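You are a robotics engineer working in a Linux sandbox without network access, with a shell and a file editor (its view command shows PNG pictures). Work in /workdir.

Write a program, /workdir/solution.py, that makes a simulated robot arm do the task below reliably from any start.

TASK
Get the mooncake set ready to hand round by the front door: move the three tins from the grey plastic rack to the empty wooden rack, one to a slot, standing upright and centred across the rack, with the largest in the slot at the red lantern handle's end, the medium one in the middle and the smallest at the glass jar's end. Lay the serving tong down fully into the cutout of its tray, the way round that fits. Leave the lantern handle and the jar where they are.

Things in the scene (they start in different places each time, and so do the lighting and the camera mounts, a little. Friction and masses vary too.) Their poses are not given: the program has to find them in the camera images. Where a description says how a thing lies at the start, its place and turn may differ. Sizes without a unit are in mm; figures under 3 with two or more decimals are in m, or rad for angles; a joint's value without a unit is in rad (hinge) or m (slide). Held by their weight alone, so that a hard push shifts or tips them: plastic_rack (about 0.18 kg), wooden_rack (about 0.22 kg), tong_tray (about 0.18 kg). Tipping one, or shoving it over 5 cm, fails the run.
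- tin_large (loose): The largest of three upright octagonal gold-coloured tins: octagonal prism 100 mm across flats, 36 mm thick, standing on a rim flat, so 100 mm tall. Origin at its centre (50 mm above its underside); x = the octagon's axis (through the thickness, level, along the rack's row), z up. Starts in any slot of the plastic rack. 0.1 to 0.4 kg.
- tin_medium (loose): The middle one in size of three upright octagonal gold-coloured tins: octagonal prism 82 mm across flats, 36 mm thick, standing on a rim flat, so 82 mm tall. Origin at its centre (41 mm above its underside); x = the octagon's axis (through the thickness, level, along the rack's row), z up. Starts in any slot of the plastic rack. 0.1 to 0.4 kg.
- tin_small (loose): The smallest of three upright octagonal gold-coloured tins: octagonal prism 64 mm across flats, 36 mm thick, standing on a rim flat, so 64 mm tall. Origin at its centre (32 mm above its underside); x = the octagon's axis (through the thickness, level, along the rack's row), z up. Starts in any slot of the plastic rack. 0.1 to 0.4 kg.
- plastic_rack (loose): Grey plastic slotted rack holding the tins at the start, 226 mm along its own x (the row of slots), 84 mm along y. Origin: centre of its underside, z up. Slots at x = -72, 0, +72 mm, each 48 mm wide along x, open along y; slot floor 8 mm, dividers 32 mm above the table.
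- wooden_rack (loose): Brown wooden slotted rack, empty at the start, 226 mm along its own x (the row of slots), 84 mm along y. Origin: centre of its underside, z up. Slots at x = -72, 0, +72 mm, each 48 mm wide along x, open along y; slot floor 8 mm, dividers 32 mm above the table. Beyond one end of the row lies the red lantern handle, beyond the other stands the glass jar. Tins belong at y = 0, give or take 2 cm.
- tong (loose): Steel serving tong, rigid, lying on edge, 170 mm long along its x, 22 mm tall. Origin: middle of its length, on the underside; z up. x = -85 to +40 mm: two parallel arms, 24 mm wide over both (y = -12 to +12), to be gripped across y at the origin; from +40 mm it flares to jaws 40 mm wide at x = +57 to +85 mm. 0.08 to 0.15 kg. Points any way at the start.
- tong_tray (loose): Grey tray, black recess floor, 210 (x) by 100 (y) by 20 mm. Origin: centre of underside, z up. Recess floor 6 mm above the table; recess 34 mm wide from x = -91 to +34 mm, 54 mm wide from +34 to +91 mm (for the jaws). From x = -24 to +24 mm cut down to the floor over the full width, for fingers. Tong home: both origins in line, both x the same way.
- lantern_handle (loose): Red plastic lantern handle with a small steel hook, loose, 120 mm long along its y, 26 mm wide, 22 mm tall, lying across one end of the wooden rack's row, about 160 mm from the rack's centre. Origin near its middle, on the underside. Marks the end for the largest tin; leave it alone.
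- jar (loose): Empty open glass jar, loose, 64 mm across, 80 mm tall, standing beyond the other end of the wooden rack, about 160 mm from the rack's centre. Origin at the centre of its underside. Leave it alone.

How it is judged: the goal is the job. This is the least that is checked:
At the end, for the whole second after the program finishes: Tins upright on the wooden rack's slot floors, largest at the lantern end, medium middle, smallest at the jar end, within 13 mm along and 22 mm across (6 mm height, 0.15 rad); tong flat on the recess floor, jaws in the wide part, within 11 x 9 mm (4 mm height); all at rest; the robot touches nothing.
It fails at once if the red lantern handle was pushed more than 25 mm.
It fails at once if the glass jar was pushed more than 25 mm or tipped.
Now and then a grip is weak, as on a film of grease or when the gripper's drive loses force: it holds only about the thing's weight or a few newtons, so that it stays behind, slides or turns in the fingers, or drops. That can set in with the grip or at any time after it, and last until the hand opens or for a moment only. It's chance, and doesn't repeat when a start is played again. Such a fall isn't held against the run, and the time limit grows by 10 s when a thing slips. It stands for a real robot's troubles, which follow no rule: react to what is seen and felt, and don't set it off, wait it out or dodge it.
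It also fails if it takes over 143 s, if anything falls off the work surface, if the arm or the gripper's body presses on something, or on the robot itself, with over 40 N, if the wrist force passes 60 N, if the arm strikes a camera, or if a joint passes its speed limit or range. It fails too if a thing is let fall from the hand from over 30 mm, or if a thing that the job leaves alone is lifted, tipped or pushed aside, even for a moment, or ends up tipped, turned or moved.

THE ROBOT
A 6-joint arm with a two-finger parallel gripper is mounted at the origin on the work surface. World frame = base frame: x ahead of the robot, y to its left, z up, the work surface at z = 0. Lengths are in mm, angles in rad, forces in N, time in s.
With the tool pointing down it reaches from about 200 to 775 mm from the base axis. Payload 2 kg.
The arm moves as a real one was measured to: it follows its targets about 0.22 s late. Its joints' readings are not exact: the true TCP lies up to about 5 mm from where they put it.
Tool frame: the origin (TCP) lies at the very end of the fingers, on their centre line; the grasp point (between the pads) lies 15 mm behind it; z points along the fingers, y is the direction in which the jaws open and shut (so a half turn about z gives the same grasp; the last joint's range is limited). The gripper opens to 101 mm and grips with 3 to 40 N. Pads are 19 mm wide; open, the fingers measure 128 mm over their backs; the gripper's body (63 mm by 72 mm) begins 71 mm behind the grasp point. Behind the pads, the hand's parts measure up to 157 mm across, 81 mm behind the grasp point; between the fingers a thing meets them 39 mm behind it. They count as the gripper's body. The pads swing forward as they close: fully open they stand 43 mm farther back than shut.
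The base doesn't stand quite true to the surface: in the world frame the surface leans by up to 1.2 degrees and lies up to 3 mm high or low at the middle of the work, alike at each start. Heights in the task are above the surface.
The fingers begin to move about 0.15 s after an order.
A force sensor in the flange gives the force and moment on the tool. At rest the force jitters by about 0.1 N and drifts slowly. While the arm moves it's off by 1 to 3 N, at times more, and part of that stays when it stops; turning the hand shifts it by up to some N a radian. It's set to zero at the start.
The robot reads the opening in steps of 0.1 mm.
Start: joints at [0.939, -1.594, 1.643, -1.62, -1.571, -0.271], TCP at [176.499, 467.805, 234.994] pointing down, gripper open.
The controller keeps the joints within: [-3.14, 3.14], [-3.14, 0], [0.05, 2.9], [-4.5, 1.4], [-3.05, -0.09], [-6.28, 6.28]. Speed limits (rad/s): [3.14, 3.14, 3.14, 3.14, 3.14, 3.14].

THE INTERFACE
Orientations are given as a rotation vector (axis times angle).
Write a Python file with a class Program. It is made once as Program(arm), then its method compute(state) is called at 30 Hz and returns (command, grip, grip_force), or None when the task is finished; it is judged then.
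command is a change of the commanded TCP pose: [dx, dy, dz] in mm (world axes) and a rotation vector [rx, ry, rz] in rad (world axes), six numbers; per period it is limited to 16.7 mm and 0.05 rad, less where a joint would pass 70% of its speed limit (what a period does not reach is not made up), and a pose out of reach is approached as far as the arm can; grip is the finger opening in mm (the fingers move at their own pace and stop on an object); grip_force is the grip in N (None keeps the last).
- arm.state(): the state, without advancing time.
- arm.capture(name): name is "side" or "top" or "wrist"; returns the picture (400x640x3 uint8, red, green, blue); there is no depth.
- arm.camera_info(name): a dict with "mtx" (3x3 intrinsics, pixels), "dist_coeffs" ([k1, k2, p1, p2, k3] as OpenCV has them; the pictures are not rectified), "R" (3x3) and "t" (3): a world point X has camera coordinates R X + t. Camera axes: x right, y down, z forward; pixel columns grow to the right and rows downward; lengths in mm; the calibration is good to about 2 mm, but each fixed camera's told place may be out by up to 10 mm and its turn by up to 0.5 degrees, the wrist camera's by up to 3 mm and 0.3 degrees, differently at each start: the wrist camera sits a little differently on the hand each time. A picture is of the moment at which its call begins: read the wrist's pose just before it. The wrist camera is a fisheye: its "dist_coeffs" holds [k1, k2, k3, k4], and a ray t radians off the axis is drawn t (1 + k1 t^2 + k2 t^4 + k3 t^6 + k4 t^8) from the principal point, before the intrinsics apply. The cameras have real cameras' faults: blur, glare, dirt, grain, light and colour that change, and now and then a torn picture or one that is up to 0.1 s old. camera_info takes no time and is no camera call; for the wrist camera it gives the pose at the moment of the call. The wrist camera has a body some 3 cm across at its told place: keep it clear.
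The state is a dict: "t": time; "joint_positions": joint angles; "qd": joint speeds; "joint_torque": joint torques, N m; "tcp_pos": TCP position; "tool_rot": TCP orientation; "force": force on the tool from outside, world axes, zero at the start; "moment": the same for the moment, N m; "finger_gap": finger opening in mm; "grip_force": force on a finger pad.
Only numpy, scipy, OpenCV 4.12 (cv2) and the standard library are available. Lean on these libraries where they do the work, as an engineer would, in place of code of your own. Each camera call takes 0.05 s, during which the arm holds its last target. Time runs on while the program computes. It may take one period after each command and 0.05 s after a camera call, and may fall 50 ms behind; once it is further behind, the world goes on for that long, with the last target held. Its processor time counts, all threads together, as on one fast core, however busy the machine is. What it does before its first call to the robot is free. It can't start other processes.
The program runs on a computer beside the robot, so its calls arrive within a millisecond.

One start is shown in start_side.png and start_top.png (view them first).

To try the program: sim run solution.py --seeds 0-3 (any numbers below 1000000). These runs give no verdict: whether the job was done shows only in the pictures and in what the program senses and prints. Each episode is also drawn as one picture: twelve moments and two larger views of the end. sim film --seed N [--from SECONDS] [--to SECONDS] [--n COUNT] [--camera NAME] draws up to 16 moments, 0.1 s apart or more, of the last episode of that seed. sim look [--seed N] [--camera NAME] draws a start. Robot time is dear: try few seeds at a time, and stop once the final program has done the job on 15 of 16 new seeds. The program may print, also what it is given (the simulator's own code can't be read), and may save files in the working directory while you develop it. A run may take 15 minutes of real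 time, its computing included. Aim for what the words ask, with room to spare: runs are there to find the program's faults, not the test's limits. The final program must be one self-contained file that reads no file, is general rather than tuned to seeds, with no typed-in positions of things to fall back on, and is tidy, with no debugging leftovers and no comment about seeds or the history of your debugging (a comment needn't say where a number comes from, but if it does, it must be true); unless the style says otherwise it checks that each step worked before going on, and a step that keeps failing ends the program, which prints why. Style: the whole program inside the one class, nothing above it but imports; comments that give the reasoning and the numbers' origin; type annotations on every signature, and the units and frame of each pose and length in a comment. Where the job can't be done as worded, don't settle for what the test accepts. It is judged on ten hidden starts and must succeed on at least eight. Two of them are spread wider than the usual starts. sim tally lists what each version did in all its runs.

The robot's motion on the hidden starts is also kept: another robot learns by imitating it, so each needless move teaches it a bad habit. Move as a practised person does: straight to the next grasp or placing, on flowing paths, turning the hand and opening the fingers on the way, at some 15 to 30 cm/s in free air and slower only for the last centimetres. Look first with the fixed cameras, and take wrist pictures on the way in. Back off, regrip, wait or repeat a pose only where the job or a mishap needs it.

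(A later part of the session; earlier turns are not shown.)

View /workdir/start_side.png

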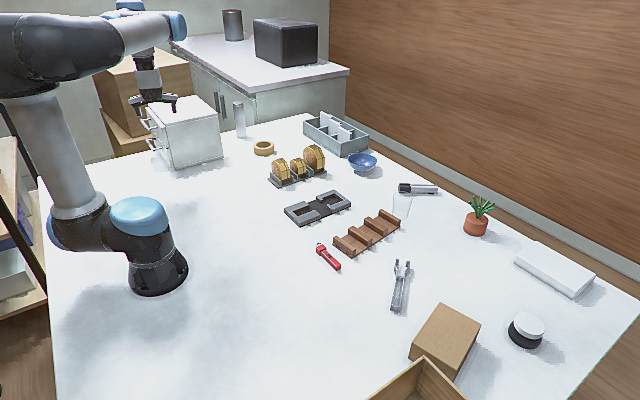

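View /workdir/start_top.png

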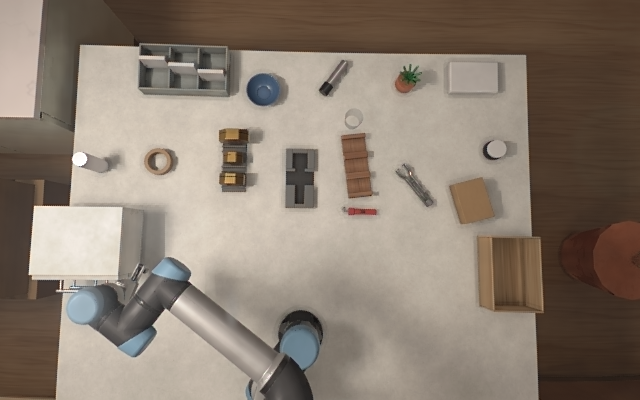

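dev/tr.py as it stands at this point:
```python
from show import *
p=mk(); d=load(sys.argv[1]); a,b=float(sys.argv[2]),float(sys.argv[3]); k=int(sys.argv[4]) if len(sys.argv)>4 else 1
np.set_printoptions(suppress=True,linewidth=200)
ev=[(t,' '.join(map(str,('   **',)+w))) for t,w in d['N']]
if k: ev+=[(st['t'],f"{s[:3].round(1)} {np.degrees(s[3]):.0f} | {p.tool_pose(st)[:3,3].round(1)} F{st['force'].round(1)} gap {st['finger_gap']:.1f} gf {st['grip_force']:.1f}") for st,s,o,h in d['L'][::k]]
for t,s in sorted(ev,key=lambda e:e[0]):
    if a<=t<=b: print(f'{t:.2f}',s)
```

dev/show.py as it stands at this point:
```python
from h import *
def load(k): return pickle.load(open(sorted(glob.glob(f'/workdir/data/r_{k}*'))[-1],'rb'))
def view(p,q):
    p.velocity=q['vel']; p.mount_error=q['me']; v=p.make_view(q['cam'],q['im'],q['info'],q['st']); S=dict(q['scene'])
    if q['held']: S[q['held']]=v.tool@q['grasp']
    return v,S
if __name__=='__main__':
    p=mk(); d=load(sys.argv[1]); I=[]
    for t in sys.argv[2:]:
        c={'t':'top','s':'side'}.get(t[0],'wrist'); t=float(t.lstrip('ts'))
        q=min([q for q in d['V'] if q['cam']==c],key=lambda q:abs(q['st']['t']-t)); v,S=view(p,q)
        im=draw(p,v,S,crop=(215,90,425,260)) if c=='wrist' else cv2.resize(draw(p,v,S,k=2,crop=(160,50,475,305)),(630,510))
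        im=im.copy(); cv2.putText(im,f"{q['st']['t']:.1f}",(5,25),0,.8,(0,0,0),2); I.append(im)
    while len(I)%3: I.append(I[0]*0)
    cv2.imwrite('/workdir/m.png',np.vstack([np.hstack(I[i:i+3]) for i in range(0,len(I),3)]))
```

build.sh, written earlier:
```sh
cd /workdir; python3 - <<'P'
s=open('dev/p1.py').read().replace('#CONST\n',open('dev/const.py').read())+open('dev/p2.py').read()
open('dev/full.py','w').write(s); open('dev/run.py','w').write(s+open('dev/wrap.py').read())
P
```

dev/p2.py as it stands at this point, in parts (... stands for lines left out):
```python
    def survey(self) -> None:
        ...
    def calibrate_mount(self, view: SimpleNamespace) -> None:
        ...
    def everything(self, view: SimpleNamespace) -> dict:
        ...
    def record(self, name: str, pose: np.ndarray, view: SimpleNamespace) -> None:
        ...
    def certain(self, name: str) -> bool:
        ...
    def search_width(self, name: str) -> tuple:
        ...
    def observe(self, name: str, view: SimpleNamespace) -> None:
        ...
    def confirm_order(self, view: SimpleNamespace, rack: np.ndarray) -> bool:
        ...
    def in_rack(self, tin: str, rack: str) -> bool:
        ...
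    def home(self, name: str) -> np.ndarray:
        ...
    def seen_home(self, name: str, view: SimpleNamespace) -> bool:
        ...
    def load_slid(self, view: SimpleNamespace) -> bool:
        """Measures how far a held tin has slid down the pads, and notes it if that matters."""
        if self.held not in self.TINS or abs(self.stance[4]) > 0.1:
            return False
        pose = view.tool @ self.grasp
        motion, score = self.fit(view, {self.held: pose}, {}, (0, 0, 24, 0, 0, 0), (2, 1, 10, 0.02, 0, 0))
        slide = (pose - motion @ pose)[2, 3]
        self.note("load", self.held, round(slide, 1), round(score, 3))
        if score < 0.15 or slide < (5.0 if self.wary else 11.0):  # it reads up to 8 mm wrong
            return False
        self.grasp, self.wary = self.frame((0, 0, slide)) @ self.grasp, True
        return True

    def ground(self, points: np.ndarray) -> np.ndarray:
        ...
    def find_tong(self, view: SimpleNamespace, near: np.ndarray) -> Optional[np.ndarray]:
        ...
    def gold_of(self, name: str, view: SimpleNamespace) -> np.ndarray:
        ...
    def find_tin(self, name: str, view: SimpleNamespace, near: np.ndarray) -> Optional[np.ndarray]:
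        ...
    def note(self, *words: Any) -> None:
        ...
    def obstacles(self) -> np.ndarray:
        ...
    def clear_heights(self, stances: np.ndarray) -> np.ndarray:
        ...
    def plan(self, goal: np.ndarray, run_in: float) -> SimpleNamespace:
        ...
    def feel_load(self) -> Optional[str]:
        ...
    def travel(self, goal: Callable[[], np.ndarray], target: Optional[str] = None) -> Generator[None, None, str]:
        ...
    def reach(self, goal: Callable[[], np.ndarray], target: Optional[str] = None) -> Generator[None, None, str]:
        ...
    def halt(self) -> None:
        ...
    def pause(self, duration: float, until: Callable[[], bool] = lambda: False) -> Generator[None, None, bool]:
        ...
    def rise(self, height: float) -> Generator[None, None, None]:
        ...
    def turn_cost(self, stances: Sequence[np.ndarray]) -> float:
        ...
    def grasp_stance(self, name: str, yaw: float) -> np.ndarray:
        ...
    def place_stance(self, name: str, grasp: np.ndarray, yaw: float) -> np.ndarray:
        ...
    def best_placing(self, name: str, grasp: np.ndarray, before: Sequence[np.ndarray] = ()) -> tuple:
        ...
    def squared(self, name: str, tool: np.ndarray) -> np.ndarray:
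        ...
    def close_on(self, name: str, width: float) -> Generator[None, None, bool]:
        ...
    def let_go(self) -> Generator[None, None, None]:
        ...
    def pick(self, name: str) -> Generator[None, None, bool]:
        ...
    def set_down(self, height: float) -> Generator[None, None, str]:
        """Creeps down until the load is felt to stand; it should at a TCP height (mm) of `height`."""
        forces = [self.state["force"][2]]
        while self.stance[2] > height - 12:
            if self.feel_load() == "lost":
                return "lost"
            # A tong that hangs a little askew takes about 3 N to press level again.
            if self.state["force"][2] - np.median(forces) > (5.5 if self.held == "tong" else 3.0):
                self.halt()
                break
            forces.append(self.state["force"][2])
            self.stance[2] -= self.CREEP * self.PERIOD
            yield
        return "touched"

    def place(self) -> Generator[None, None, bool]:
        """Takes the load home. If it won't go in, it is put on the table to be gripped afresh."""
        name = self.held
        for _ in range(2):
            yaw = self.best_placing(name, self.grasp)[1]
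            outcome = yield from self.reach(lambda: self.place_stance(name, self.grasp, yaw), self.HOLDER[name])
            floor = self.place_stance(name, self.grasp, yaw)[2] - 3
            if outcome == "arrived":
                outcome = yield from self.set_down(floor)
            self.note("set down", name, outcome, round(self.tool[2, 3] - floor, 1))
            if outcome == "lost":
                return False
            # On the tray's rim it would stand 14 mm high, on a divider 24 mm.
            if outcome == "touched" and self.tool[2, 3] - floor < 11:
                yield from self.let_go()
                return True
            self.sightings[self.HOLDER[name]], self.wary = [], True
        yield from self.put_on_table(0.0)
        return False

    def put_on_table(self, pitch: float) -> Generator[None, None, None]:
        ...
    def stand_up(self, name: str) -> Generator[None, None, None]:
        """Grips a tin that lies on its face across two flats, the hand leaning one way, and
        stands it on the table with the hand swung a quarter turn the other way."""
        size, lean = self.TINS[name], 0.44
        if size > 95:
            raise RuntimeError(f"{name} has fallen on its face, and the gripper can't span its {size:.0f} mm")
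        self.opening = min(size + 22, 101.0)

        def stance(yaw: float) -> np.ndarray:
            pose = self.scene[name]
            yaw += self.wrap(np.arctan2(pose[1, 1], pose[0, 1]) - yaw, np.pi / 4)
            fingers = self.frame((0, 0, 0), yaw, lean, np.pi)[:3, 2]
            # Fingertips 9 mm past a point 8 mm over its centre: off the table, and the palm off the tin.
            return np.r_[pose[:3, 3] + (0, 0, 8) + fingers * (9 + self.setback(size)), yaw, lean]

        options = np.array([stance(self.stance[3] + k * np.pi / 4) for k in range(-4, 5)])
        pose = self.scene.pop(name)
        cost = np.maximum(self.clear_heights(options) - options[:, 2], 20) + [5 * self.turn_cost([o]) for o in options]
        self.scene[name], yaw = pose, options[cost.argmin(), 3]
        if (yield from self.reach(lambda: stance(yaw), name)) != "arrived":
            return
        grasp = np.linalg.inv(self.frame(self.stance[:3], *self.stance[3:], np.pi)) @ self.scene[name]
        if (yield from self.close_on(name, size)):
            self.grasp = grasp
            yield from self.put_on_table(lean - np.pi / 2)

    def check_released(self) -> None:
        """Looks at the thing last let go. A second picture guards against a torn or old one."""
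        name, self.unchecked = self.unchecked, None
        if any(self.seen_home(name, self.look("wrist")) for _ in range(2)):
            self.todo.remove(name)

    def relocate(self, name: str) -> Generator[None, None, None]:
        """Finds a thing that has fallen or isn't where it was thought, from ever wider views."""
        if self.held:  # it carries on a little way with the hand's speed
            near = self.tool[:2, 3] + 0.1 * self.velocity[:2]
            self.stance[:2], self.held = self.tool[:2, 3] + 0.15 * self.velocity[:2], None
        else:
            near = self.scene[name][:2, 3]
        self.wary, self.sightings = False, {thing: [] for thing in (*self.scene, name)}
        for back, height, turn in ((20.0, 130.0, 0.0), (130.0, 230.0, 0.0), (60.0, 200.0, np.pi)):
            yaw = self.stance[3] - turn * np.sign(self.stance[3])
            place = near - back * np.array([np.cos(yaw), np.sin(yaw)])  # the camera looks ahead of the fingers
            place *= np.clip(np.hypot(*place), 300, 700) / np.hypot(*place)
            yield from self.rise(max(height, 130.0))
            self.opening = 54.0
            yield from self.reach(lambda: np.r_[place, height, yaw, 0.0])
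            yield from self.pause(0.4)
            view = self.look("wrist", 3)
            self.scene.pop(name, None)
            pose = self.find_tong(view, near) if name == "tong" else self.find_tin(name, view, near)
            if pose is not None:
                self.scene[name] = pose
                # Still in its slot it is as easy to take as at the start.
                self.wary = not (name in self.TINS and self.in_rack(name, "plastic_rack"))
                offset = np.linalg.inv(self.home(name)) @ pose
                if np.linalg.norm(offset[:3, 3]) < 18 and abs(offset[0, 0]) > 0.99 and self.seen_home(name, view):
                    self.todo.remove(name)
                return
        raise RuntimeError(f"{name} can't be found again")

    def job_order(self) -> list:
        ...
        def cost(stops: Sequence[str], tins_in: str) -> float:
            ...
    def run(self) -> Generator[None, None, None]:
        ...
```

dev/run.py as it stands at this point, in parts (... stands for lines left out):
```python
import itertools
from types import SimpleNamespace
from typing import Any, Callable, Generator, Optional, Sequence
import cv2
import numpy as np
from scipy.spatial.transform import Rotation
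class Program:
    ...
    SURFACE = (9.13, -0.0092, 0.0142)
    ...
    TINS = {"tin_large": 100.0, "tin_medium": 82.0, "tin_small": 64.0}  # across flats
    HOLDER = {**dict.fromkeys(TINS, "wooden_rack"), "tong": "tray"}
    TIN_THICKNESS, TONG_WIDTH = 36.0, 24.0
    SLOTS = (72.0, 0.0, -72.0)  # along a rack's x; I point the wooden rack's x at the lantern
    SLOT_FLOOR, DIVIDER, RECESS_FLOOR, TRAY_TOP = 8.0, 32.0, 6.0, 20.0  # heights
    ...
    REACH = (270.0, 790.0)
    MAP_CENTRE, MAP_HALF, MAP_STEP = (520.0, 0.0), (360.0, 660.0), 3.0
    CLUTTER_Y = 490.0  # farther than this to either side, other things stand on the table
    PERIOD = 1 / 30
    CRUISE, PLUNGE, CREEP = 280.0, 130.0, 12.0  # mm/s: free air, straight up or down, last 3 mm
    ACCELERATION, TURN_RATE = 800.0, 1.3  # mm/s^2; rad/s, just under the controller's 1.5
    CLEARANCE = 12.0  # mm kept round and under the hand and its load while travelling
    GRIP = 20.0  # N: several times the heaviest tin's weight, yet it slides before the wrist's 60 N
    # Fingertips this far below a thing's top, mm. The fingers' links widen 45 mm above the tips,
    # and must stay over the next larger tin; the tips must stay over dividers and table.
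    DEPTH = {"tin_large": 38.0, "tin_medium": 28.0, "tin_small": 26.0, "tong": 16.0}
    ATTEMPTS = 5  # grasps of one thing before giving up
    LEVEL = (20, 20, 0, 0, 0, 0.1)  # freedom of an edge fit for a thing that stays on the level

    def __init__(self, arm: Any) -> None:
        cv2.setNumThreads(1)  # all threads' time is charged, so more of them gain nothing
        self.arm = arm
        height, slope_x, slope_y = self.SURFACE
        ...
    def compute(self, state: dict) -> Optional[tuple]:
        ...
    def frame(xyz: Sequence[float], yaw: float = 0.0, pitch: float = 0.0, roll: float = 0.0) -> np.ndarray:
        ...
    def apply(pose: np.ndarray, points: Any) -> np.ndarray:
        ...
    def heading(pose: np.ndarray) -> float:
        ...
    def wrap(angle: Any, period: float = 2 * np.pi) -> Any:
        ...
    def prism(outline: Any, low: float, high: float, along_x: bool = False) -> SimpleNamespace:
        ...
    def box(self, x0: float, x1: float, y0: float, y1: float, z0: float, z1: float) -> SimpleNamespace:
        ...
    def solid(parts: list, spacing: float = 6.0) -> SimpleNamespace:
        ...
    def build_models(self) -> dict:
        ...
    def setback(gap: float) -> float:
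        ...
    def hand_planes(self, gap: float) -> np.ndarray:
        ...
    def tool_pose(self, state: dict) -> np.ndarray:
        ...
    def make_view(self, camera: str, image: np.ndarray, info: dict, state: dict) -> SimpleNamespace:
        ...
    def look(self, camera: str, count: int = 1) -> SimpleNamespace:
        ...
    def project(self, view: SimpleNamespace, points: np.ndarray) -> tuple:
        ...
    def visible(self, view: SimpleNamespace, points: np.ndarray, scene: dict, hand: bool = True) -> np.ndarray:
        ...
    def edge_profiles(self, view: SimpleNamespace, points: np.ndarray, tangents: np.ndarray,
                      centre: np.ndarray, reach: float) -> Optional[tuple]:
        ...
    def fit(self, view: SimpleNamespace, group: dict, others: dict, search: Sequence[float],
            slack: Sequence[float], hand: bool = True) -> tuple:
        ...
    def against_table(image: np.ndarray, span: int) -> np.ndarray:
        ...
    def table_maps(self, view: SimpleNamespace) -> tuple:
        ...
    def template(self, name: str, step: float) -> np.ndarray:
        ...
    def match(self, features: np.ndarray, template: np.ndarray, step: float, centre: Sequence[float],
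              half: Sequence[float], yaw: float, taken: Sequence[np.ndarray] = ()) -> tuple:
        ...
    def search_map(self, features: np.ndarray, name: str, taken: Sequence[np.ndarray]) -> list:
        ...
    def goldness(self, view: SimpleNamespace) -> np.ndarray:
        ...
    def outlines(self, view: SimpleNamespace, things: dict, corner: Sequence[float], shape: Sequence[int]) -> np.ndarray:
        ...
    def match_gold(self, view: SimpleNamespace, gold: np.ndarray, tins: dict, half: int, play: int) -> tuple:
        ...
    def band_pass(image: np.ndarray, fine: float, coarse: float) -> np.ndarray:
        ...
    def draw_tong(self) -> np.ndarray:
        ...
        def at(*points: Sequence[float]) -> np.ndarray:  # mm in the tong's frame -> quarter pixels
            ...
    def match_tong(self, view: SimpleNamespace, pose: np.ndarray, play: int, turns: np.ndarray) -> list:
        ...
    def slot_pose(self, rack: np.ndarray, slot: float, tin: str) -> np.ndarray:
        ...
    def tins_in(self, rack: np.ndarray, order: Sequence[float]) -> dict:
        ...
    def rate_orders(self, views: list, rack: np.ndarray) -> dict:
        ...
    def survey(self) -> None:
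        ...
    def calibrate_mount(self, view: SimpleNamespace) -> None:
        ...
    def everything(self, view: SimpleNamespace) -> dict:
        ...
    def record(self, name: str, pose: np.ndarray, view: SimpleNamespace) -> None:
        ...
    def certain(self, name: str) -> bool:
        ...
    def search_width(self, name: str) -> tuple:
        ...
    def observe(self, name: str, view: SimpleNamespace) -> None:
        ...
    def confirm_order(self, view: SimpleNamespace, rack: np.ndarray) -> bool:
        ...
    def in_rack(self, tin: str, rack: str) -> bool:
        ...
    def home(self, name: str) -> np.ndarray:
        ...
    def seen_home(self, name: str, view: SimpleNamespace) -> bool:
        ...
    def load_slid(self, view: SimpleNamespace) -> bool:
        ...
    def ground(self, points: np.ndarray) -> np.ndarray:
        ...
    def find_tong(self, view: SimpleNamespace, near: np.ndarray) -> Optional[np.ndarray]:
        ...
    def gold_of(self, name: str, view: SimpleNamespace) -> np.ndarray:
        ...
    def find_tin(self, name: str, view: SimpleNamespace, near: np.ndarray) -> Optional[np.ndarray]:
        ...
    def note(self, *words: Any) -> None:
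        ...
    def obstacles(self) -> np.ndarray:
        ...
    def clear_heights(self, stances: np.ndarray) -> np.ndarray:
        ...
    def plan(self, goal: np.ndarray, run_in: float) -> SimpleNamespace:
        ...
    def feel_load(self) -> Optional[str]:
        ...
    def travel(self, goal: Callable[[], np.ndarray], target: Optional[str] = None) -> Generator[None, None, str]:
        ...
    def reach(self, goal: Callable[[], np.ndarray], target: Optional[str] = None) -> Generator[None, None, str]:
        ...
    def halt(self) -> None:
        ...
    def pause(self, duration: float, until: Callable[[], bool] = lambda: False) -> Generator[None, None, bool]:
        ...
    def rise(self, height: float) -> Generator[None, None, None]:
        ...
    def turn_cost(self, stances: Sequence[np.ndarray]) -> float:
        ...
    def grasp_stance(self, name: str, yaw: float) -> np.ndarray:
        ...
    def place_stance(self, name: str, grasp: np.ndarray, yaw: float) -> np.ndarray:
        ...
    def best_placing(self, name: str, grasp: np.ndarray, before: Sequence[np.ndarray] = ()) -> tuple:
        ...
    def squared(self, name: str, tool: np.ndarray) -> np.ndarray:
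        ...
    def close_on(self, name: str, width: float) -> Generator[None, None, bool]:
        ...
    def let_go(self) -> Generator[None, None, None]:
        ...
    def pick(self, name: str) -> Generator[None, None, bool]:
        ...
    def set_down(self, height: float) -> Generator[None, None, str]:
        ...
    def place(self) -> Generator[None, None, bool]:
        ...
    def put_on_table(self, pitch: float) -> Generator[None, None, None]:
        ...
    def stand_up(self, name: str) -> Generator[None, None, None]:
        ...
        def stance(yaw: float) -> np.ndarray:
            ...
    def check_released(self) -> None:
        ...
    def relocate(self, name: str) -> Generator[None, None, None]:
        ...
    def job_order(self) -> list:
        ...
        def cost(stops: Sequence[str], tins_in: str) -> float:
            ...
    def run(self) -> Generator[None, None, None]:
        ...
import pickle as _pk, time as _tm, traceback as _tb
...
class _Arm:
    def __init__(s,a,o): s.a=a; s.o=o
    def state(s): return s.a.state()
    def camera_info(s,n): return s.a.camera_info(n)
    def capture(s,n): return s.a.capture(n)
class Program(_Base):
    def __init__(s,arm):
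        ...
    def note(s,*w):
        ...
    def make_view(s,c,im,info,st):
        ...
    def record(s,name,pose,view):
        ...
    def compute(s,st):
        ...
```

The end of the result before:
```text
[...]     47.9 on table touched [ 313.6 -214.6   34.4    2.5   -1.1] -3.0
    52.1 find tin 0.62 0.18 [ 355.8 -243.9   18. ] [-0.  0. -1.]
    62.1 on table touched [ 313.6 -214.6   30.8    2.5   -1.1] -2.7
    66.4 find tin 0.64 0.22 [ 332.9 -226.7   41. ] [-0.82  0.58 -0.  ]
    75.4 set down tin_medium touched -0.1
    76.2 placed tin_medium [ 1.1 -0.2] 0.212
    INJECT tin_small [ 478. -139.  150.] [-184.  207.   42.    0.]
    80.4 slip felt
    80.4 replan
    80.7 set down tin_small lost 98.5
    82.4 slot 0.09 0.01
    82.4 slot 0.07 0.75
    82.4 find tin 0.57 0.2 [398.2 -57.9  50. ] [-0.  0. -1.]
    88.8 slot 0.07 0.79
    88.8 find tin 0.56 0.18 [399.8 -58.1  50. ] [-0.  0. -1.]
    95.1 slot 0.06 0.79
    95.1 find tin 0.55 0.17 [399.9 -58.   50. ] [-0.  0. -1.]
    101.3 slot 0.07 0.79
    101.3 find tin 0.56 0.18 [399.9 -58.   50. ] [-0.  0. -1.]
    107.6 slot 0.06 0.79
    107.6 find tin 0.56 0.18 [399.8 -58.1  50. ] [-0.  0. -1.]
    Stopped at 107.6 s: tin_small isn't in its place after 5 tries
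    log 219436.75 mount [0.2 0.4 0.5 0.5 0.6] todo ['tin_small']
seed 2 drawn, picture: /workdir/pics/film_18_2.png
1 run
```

```bash
cd /workdir; rm data/r_219436*; python3 dev/tr.py 219291 9 15.2 0;  python3 dev/show.py 219291 11 11.4 11.8 14.5 14.8 19.5; sim film --seed 2 --from 33 --to 70 --n 16 --camera side
```

View /workdir/m.png

View /workdir/pics/film_18_2.png

```text
9.28    ** placed tin_large [ 1.1 -0.3] 0.212
10.49    ** rec plastic_rack [507.6 179.7   0. ] -12.5 12.5 True
10.49    ** rec tin_medium [577.  163.6  49. ] -11.3 12.1 True
10.94    ** rec plastic_rack [507.1 193.    0. ] -11.3 10.3 True
10.94    ** rec tin_medium [576.5 177.   49. ] -9.3 9.7 True
11.16    ** rec plastic_rack [504.7 186.1  -0. ] -12.4 6.9 True
11.16    ** rec tin_medium [575.2 169.7  49. ] -10.8 6.0 True
11.38    ** rec plastic_rack [505.9 192.8   0. ] -11.3 4.1 True
11.38    ** rec tin_medium [575.5 178.   49. ] -10.7 3.1 True
11.59    ** rec plastic_rack [506.2 191.    0. ] -12.5 3.5 True
11.59    ** rec tin_medium [575.2 176.9  49. ] -11.8 2.5 True
12.21    ** arrived tin_medium 5 0.0 [2.82 4.16 0.   0.04 0.  ]
12.54    ** gripped tin_medium 35.775 19.758097445592284
14.61    ** load tin_medium 1.1 0.288
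14.61    ** rec wooden_rack [ 485.3 -257.9    0. ] -11.1 9.6 True
14.82    ** load tin_medium 12.5 0.187
14.82    ** replan
picture: /workdir/pics/part_0_2.png
```

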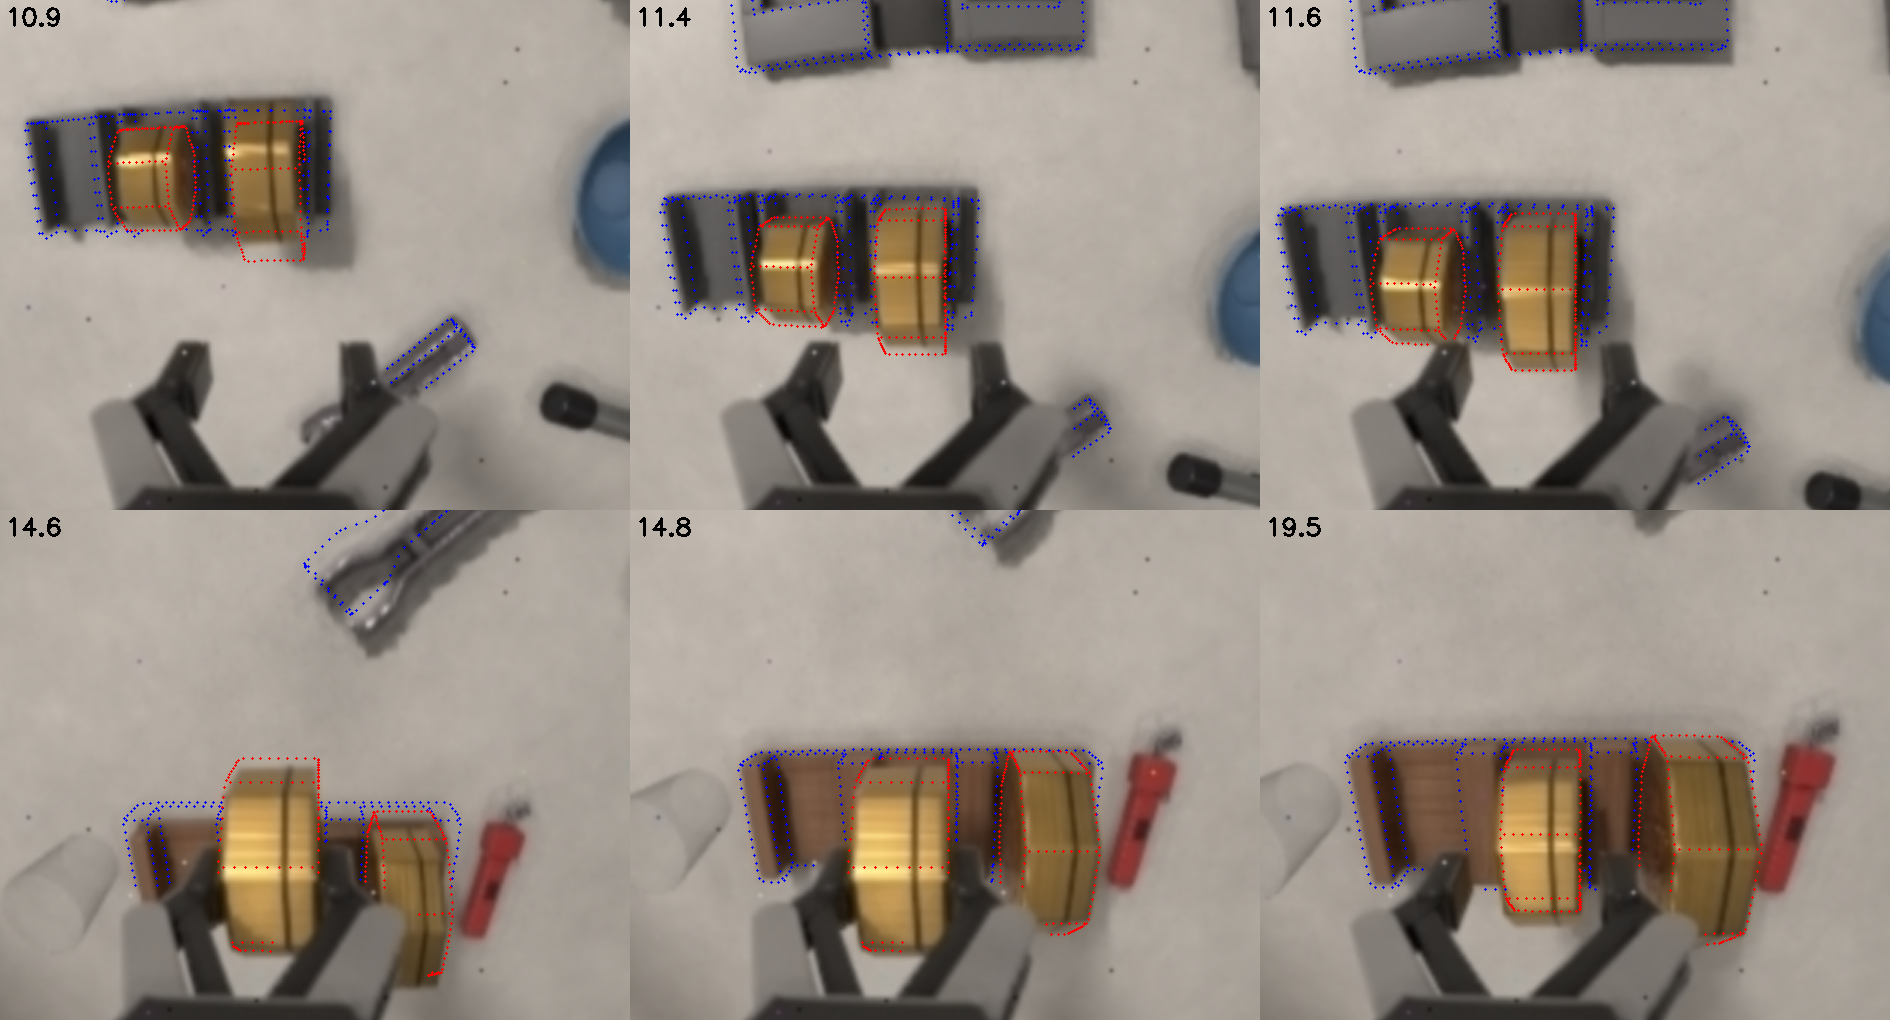

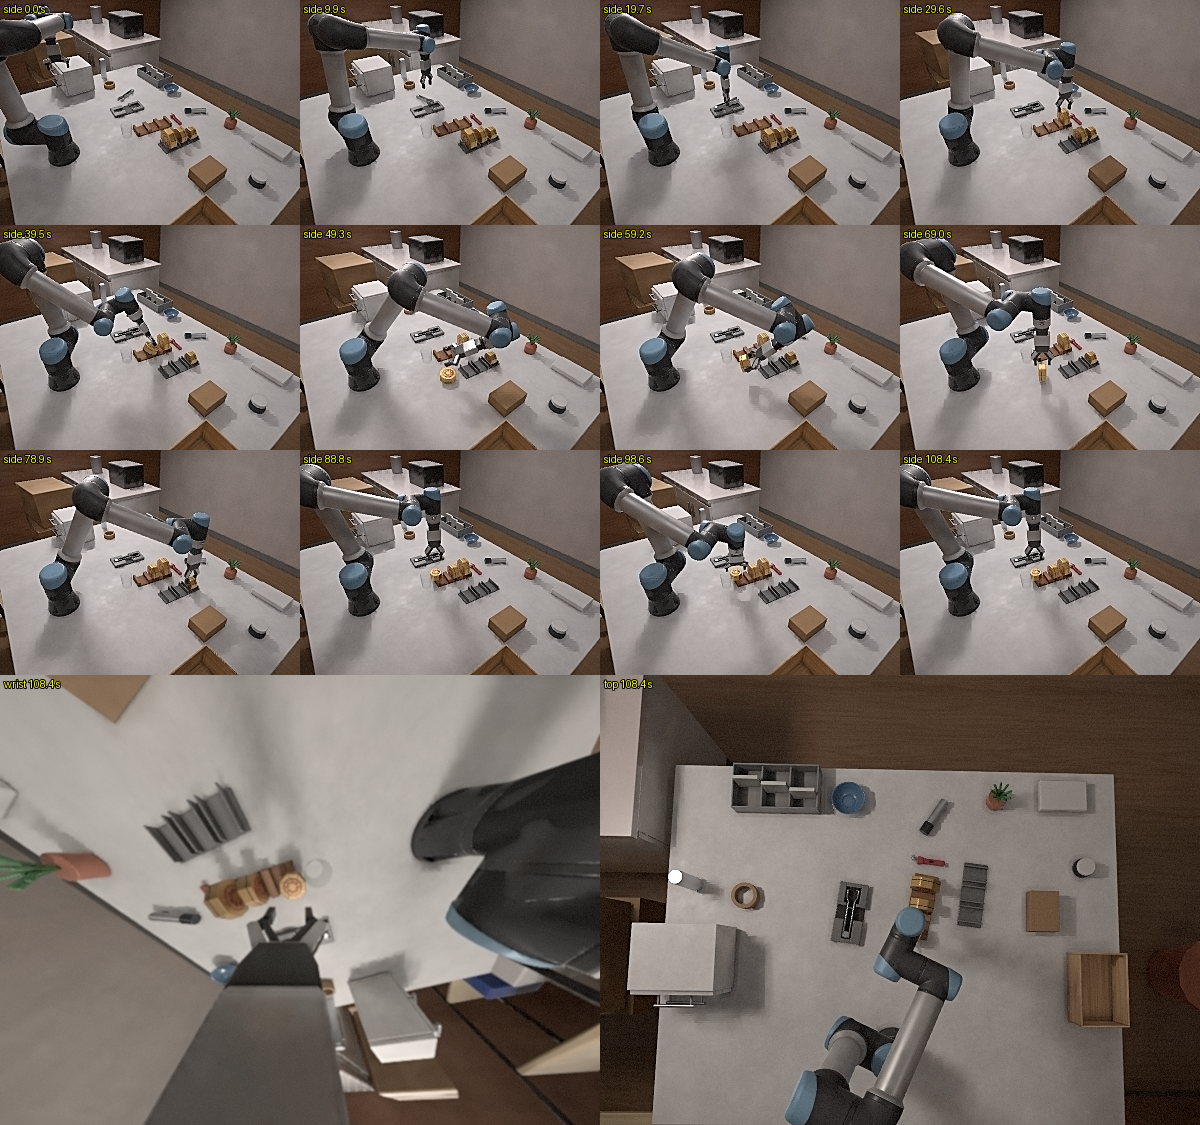

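```bash
cd /workdir; python3 - <<'E'
s=open('dev/p2.py').read()
s=s.replace('''        """Measures how far a held tin has slid down the pads, and notes it if that matters."""
        if self.held not in self.TINS or abs(self.stance[4]) > 0.1:''','''        """After a slip, measures how far a tin has slid down the pads; True if that matters."""
        if not self.wary or self.held not in self.TINS or abs(self.stance[4]) > 0.1:''')
s=s.replace("slide < (5.0 if self.wary else 11.0):  # it reads up to 8 mm wrong","slide < 6.0:  # less is within this measurement's error")
s=s.replace("while self.stance[2] > height - 12:","while self.stance[2] > height - 25:")
s=s.replace("""            # On the tray's rim it would stand 14 mm high, on a divider 24 mm.
            if outcome == "touched" and self.tool[2, 3] - floor < 11:""","""            # On the tray's rim the tong would stand 14 mm high, on a divider a tin 24 mm.
            if outcome == "touched" and self.tool[2, 3] - floor < (11 if name == "tong" else 17):""")
a=s.index("        def stance(yaw: float)"); b=s.index("        grasp = np.linalg.inv(self.frame(self.stance")
s=s[:a]+'''        def stance(yaw: float) -> np.ndarray:
            pose = self.scene[name]
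            yaw += self.wrap(np.arctan2(pose[1, 1], pose[0, 1]) - yaw, np.pi / 4)
            axis = pose[:3, 0] * np.sign(pose[2, 0])
            pitch = lean + np.arctan2(axis[:2] @ (np.cos(yaw), np.sin(yaw)), axis[2])
            fingers = self.frame((0, 0, 0), yaw, pitch, np.pi)[:3, 2]
            # Fingertips 9 mm past a point 8 mm over its centre: off the table, and the palm off the tin.
            return np.r_[pose[:3, 3] + 8 * axis + fingers * (9 + self.setback(size)), yaw, pitch]

        # Of the eight ways round: the one with room for the hand, level flats and little turning.
        options = np.array([stance(self.stance[3] + k * np.pi / 4) for k in range(-4, 5)])
        pose = self.scene.pop(name)
        askew = abs(pose[1, 0] * np.cos(options[:, 3]) - pose[0, 0] * np.sin(options[:, 3]))
        cost = (np.maximum(self.clear_heights(options) - options[:, 2], 0) + 200 * askew + 40 * abs(options[:, 4])
                + [5 * self.turn_cost([option]) for option in options])
        self.scene[name], yaw = pose, options[cost.argmin(), 3]
        outcome = yield from self.reach(lambda: stance(yaw), name)
        self.note("stand", outcome, self.stance.round(2), stance(yaw).round(2), cost.round())
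        if outcome != "arrived":
            return
'''+s[b:]
s=s.replace("""                    self.todo.remove(name)
                return
""","""                    self.todo.remove(name)
                # It may have knocked something that was already in place.
                self.todo += [thing for thing in self.HOLDER if thing not in (*self.todo, name)
                              and np.hypot(*(self.home(thing)[:2, 3] - near)) < 120 and not self.seen_home(thing, view)]
                return
""")
open('dev/p2.py','w').write(s)
s=open('dev/wrap.py').read()
s=s.replace("im=im,","im=cv2.imencode('.jpg',im,[cv2.IMWRITE_JPEG_QUALITY,96,cv2.IMWRITE_JPEG_SAMPLING_FACTOR,cv2.IMWRITE_JPEG_SAMPLING_FACTOR_444])[1],")
open('dev/wrap.py','w').write(s)
s=open('dev/show.py').read()
s=s.replace("q['im'],","q['im'] if q['im'].ndim==3 else cv2.imdecode(q['im'],1),")
open('dev/show.py','w').write(s)
E
sh dev/build.sh; sed "s/^INJECT={}/INJECT={'tin_small':1.4}/" dev/run.py > dev/inj.py; sed -i 's/ATTEMPTS = 5/ATTEMPTS = 3/' dev/inj.py; sim run dev/inj.py --seeds 2
```

```text
seed 2: ran (62.21 s, 2.17 s of it while the program computed)
  peaks (forces smoothed over 0.04 s; joint_speed as a share of its limit): {'wrist_N': 16.45, 'joint_speed': 0.44}
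  printed:
    8.6 set down tong touched -0.4
    9.4 placed tong [-1.  0.] 0.348
    16.2 set down tin_large touched -0.3
    16.9 placed tin_large [ 0.7 -0.6] 0.249
    22.6 set down tin_medium touched -0.4
    23.3 placed tin_medium [0.3 8.3] 0.237
    INJECT tin_small [ 479. -145.  150.] [-182.  208.   43.   -0.]
    27.5 slip felt
    27.5 replan
    27.8 set down tin_small lost 99.8
    29.5 slot 0.1 0.37
    29.5 slot 0.07 0.76
    29.5 find tin 0.39 0.1 [411.4 -61.7  18. ] [-0. -0. -1.]
    33.2 slot 0.14 0.16
    33.2 slot 0.09 0.76
    33.2 find tin 0.55 0.21 [420.7 -62.6  41.1] [-0.63  0.18 -0.76]
    33.2 placed tin_medium [-10.5  10.7] 0.122
    38.7 stand arrived [ 4.2075e+02 -6.0550e+01  2.7040e+01  2.9300e+00 -2.6000e-01] [ 4.2075e+02 -6.0550e+01  2.7040e+01  2.9300e+00 -2.6000e-01] [234. 207. 143. 208. 214. 152.  35. 177. 233.]
    44.5 on table touched [ 313.6 -214.6   26.1    2.5   -1.1] -3.3
    48.8 find tin 0.67 0.23 [ 324.9 -221.2   32. ] [-0.82  0.57 -0.  ]
    57.7 set down tin_small touched 0.3
    59.6 placed tin_small [-0.1  0.4] 0.169
    60.7 slot 0.22 0.85
    60.7 placed tin_medium [ 0.4 12. ] 0.187
    60.7 placed tin_large [0.4 0.5] 0.197
    60.7 placed tin_small [-0.3  0.1] 0.14
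    log 219585.28 mount [0.2 0.4 0.5 0.4 0.6] todo []
seed 2 drawn, picture: /workdir/pics/film_19_2.png
1 run
```

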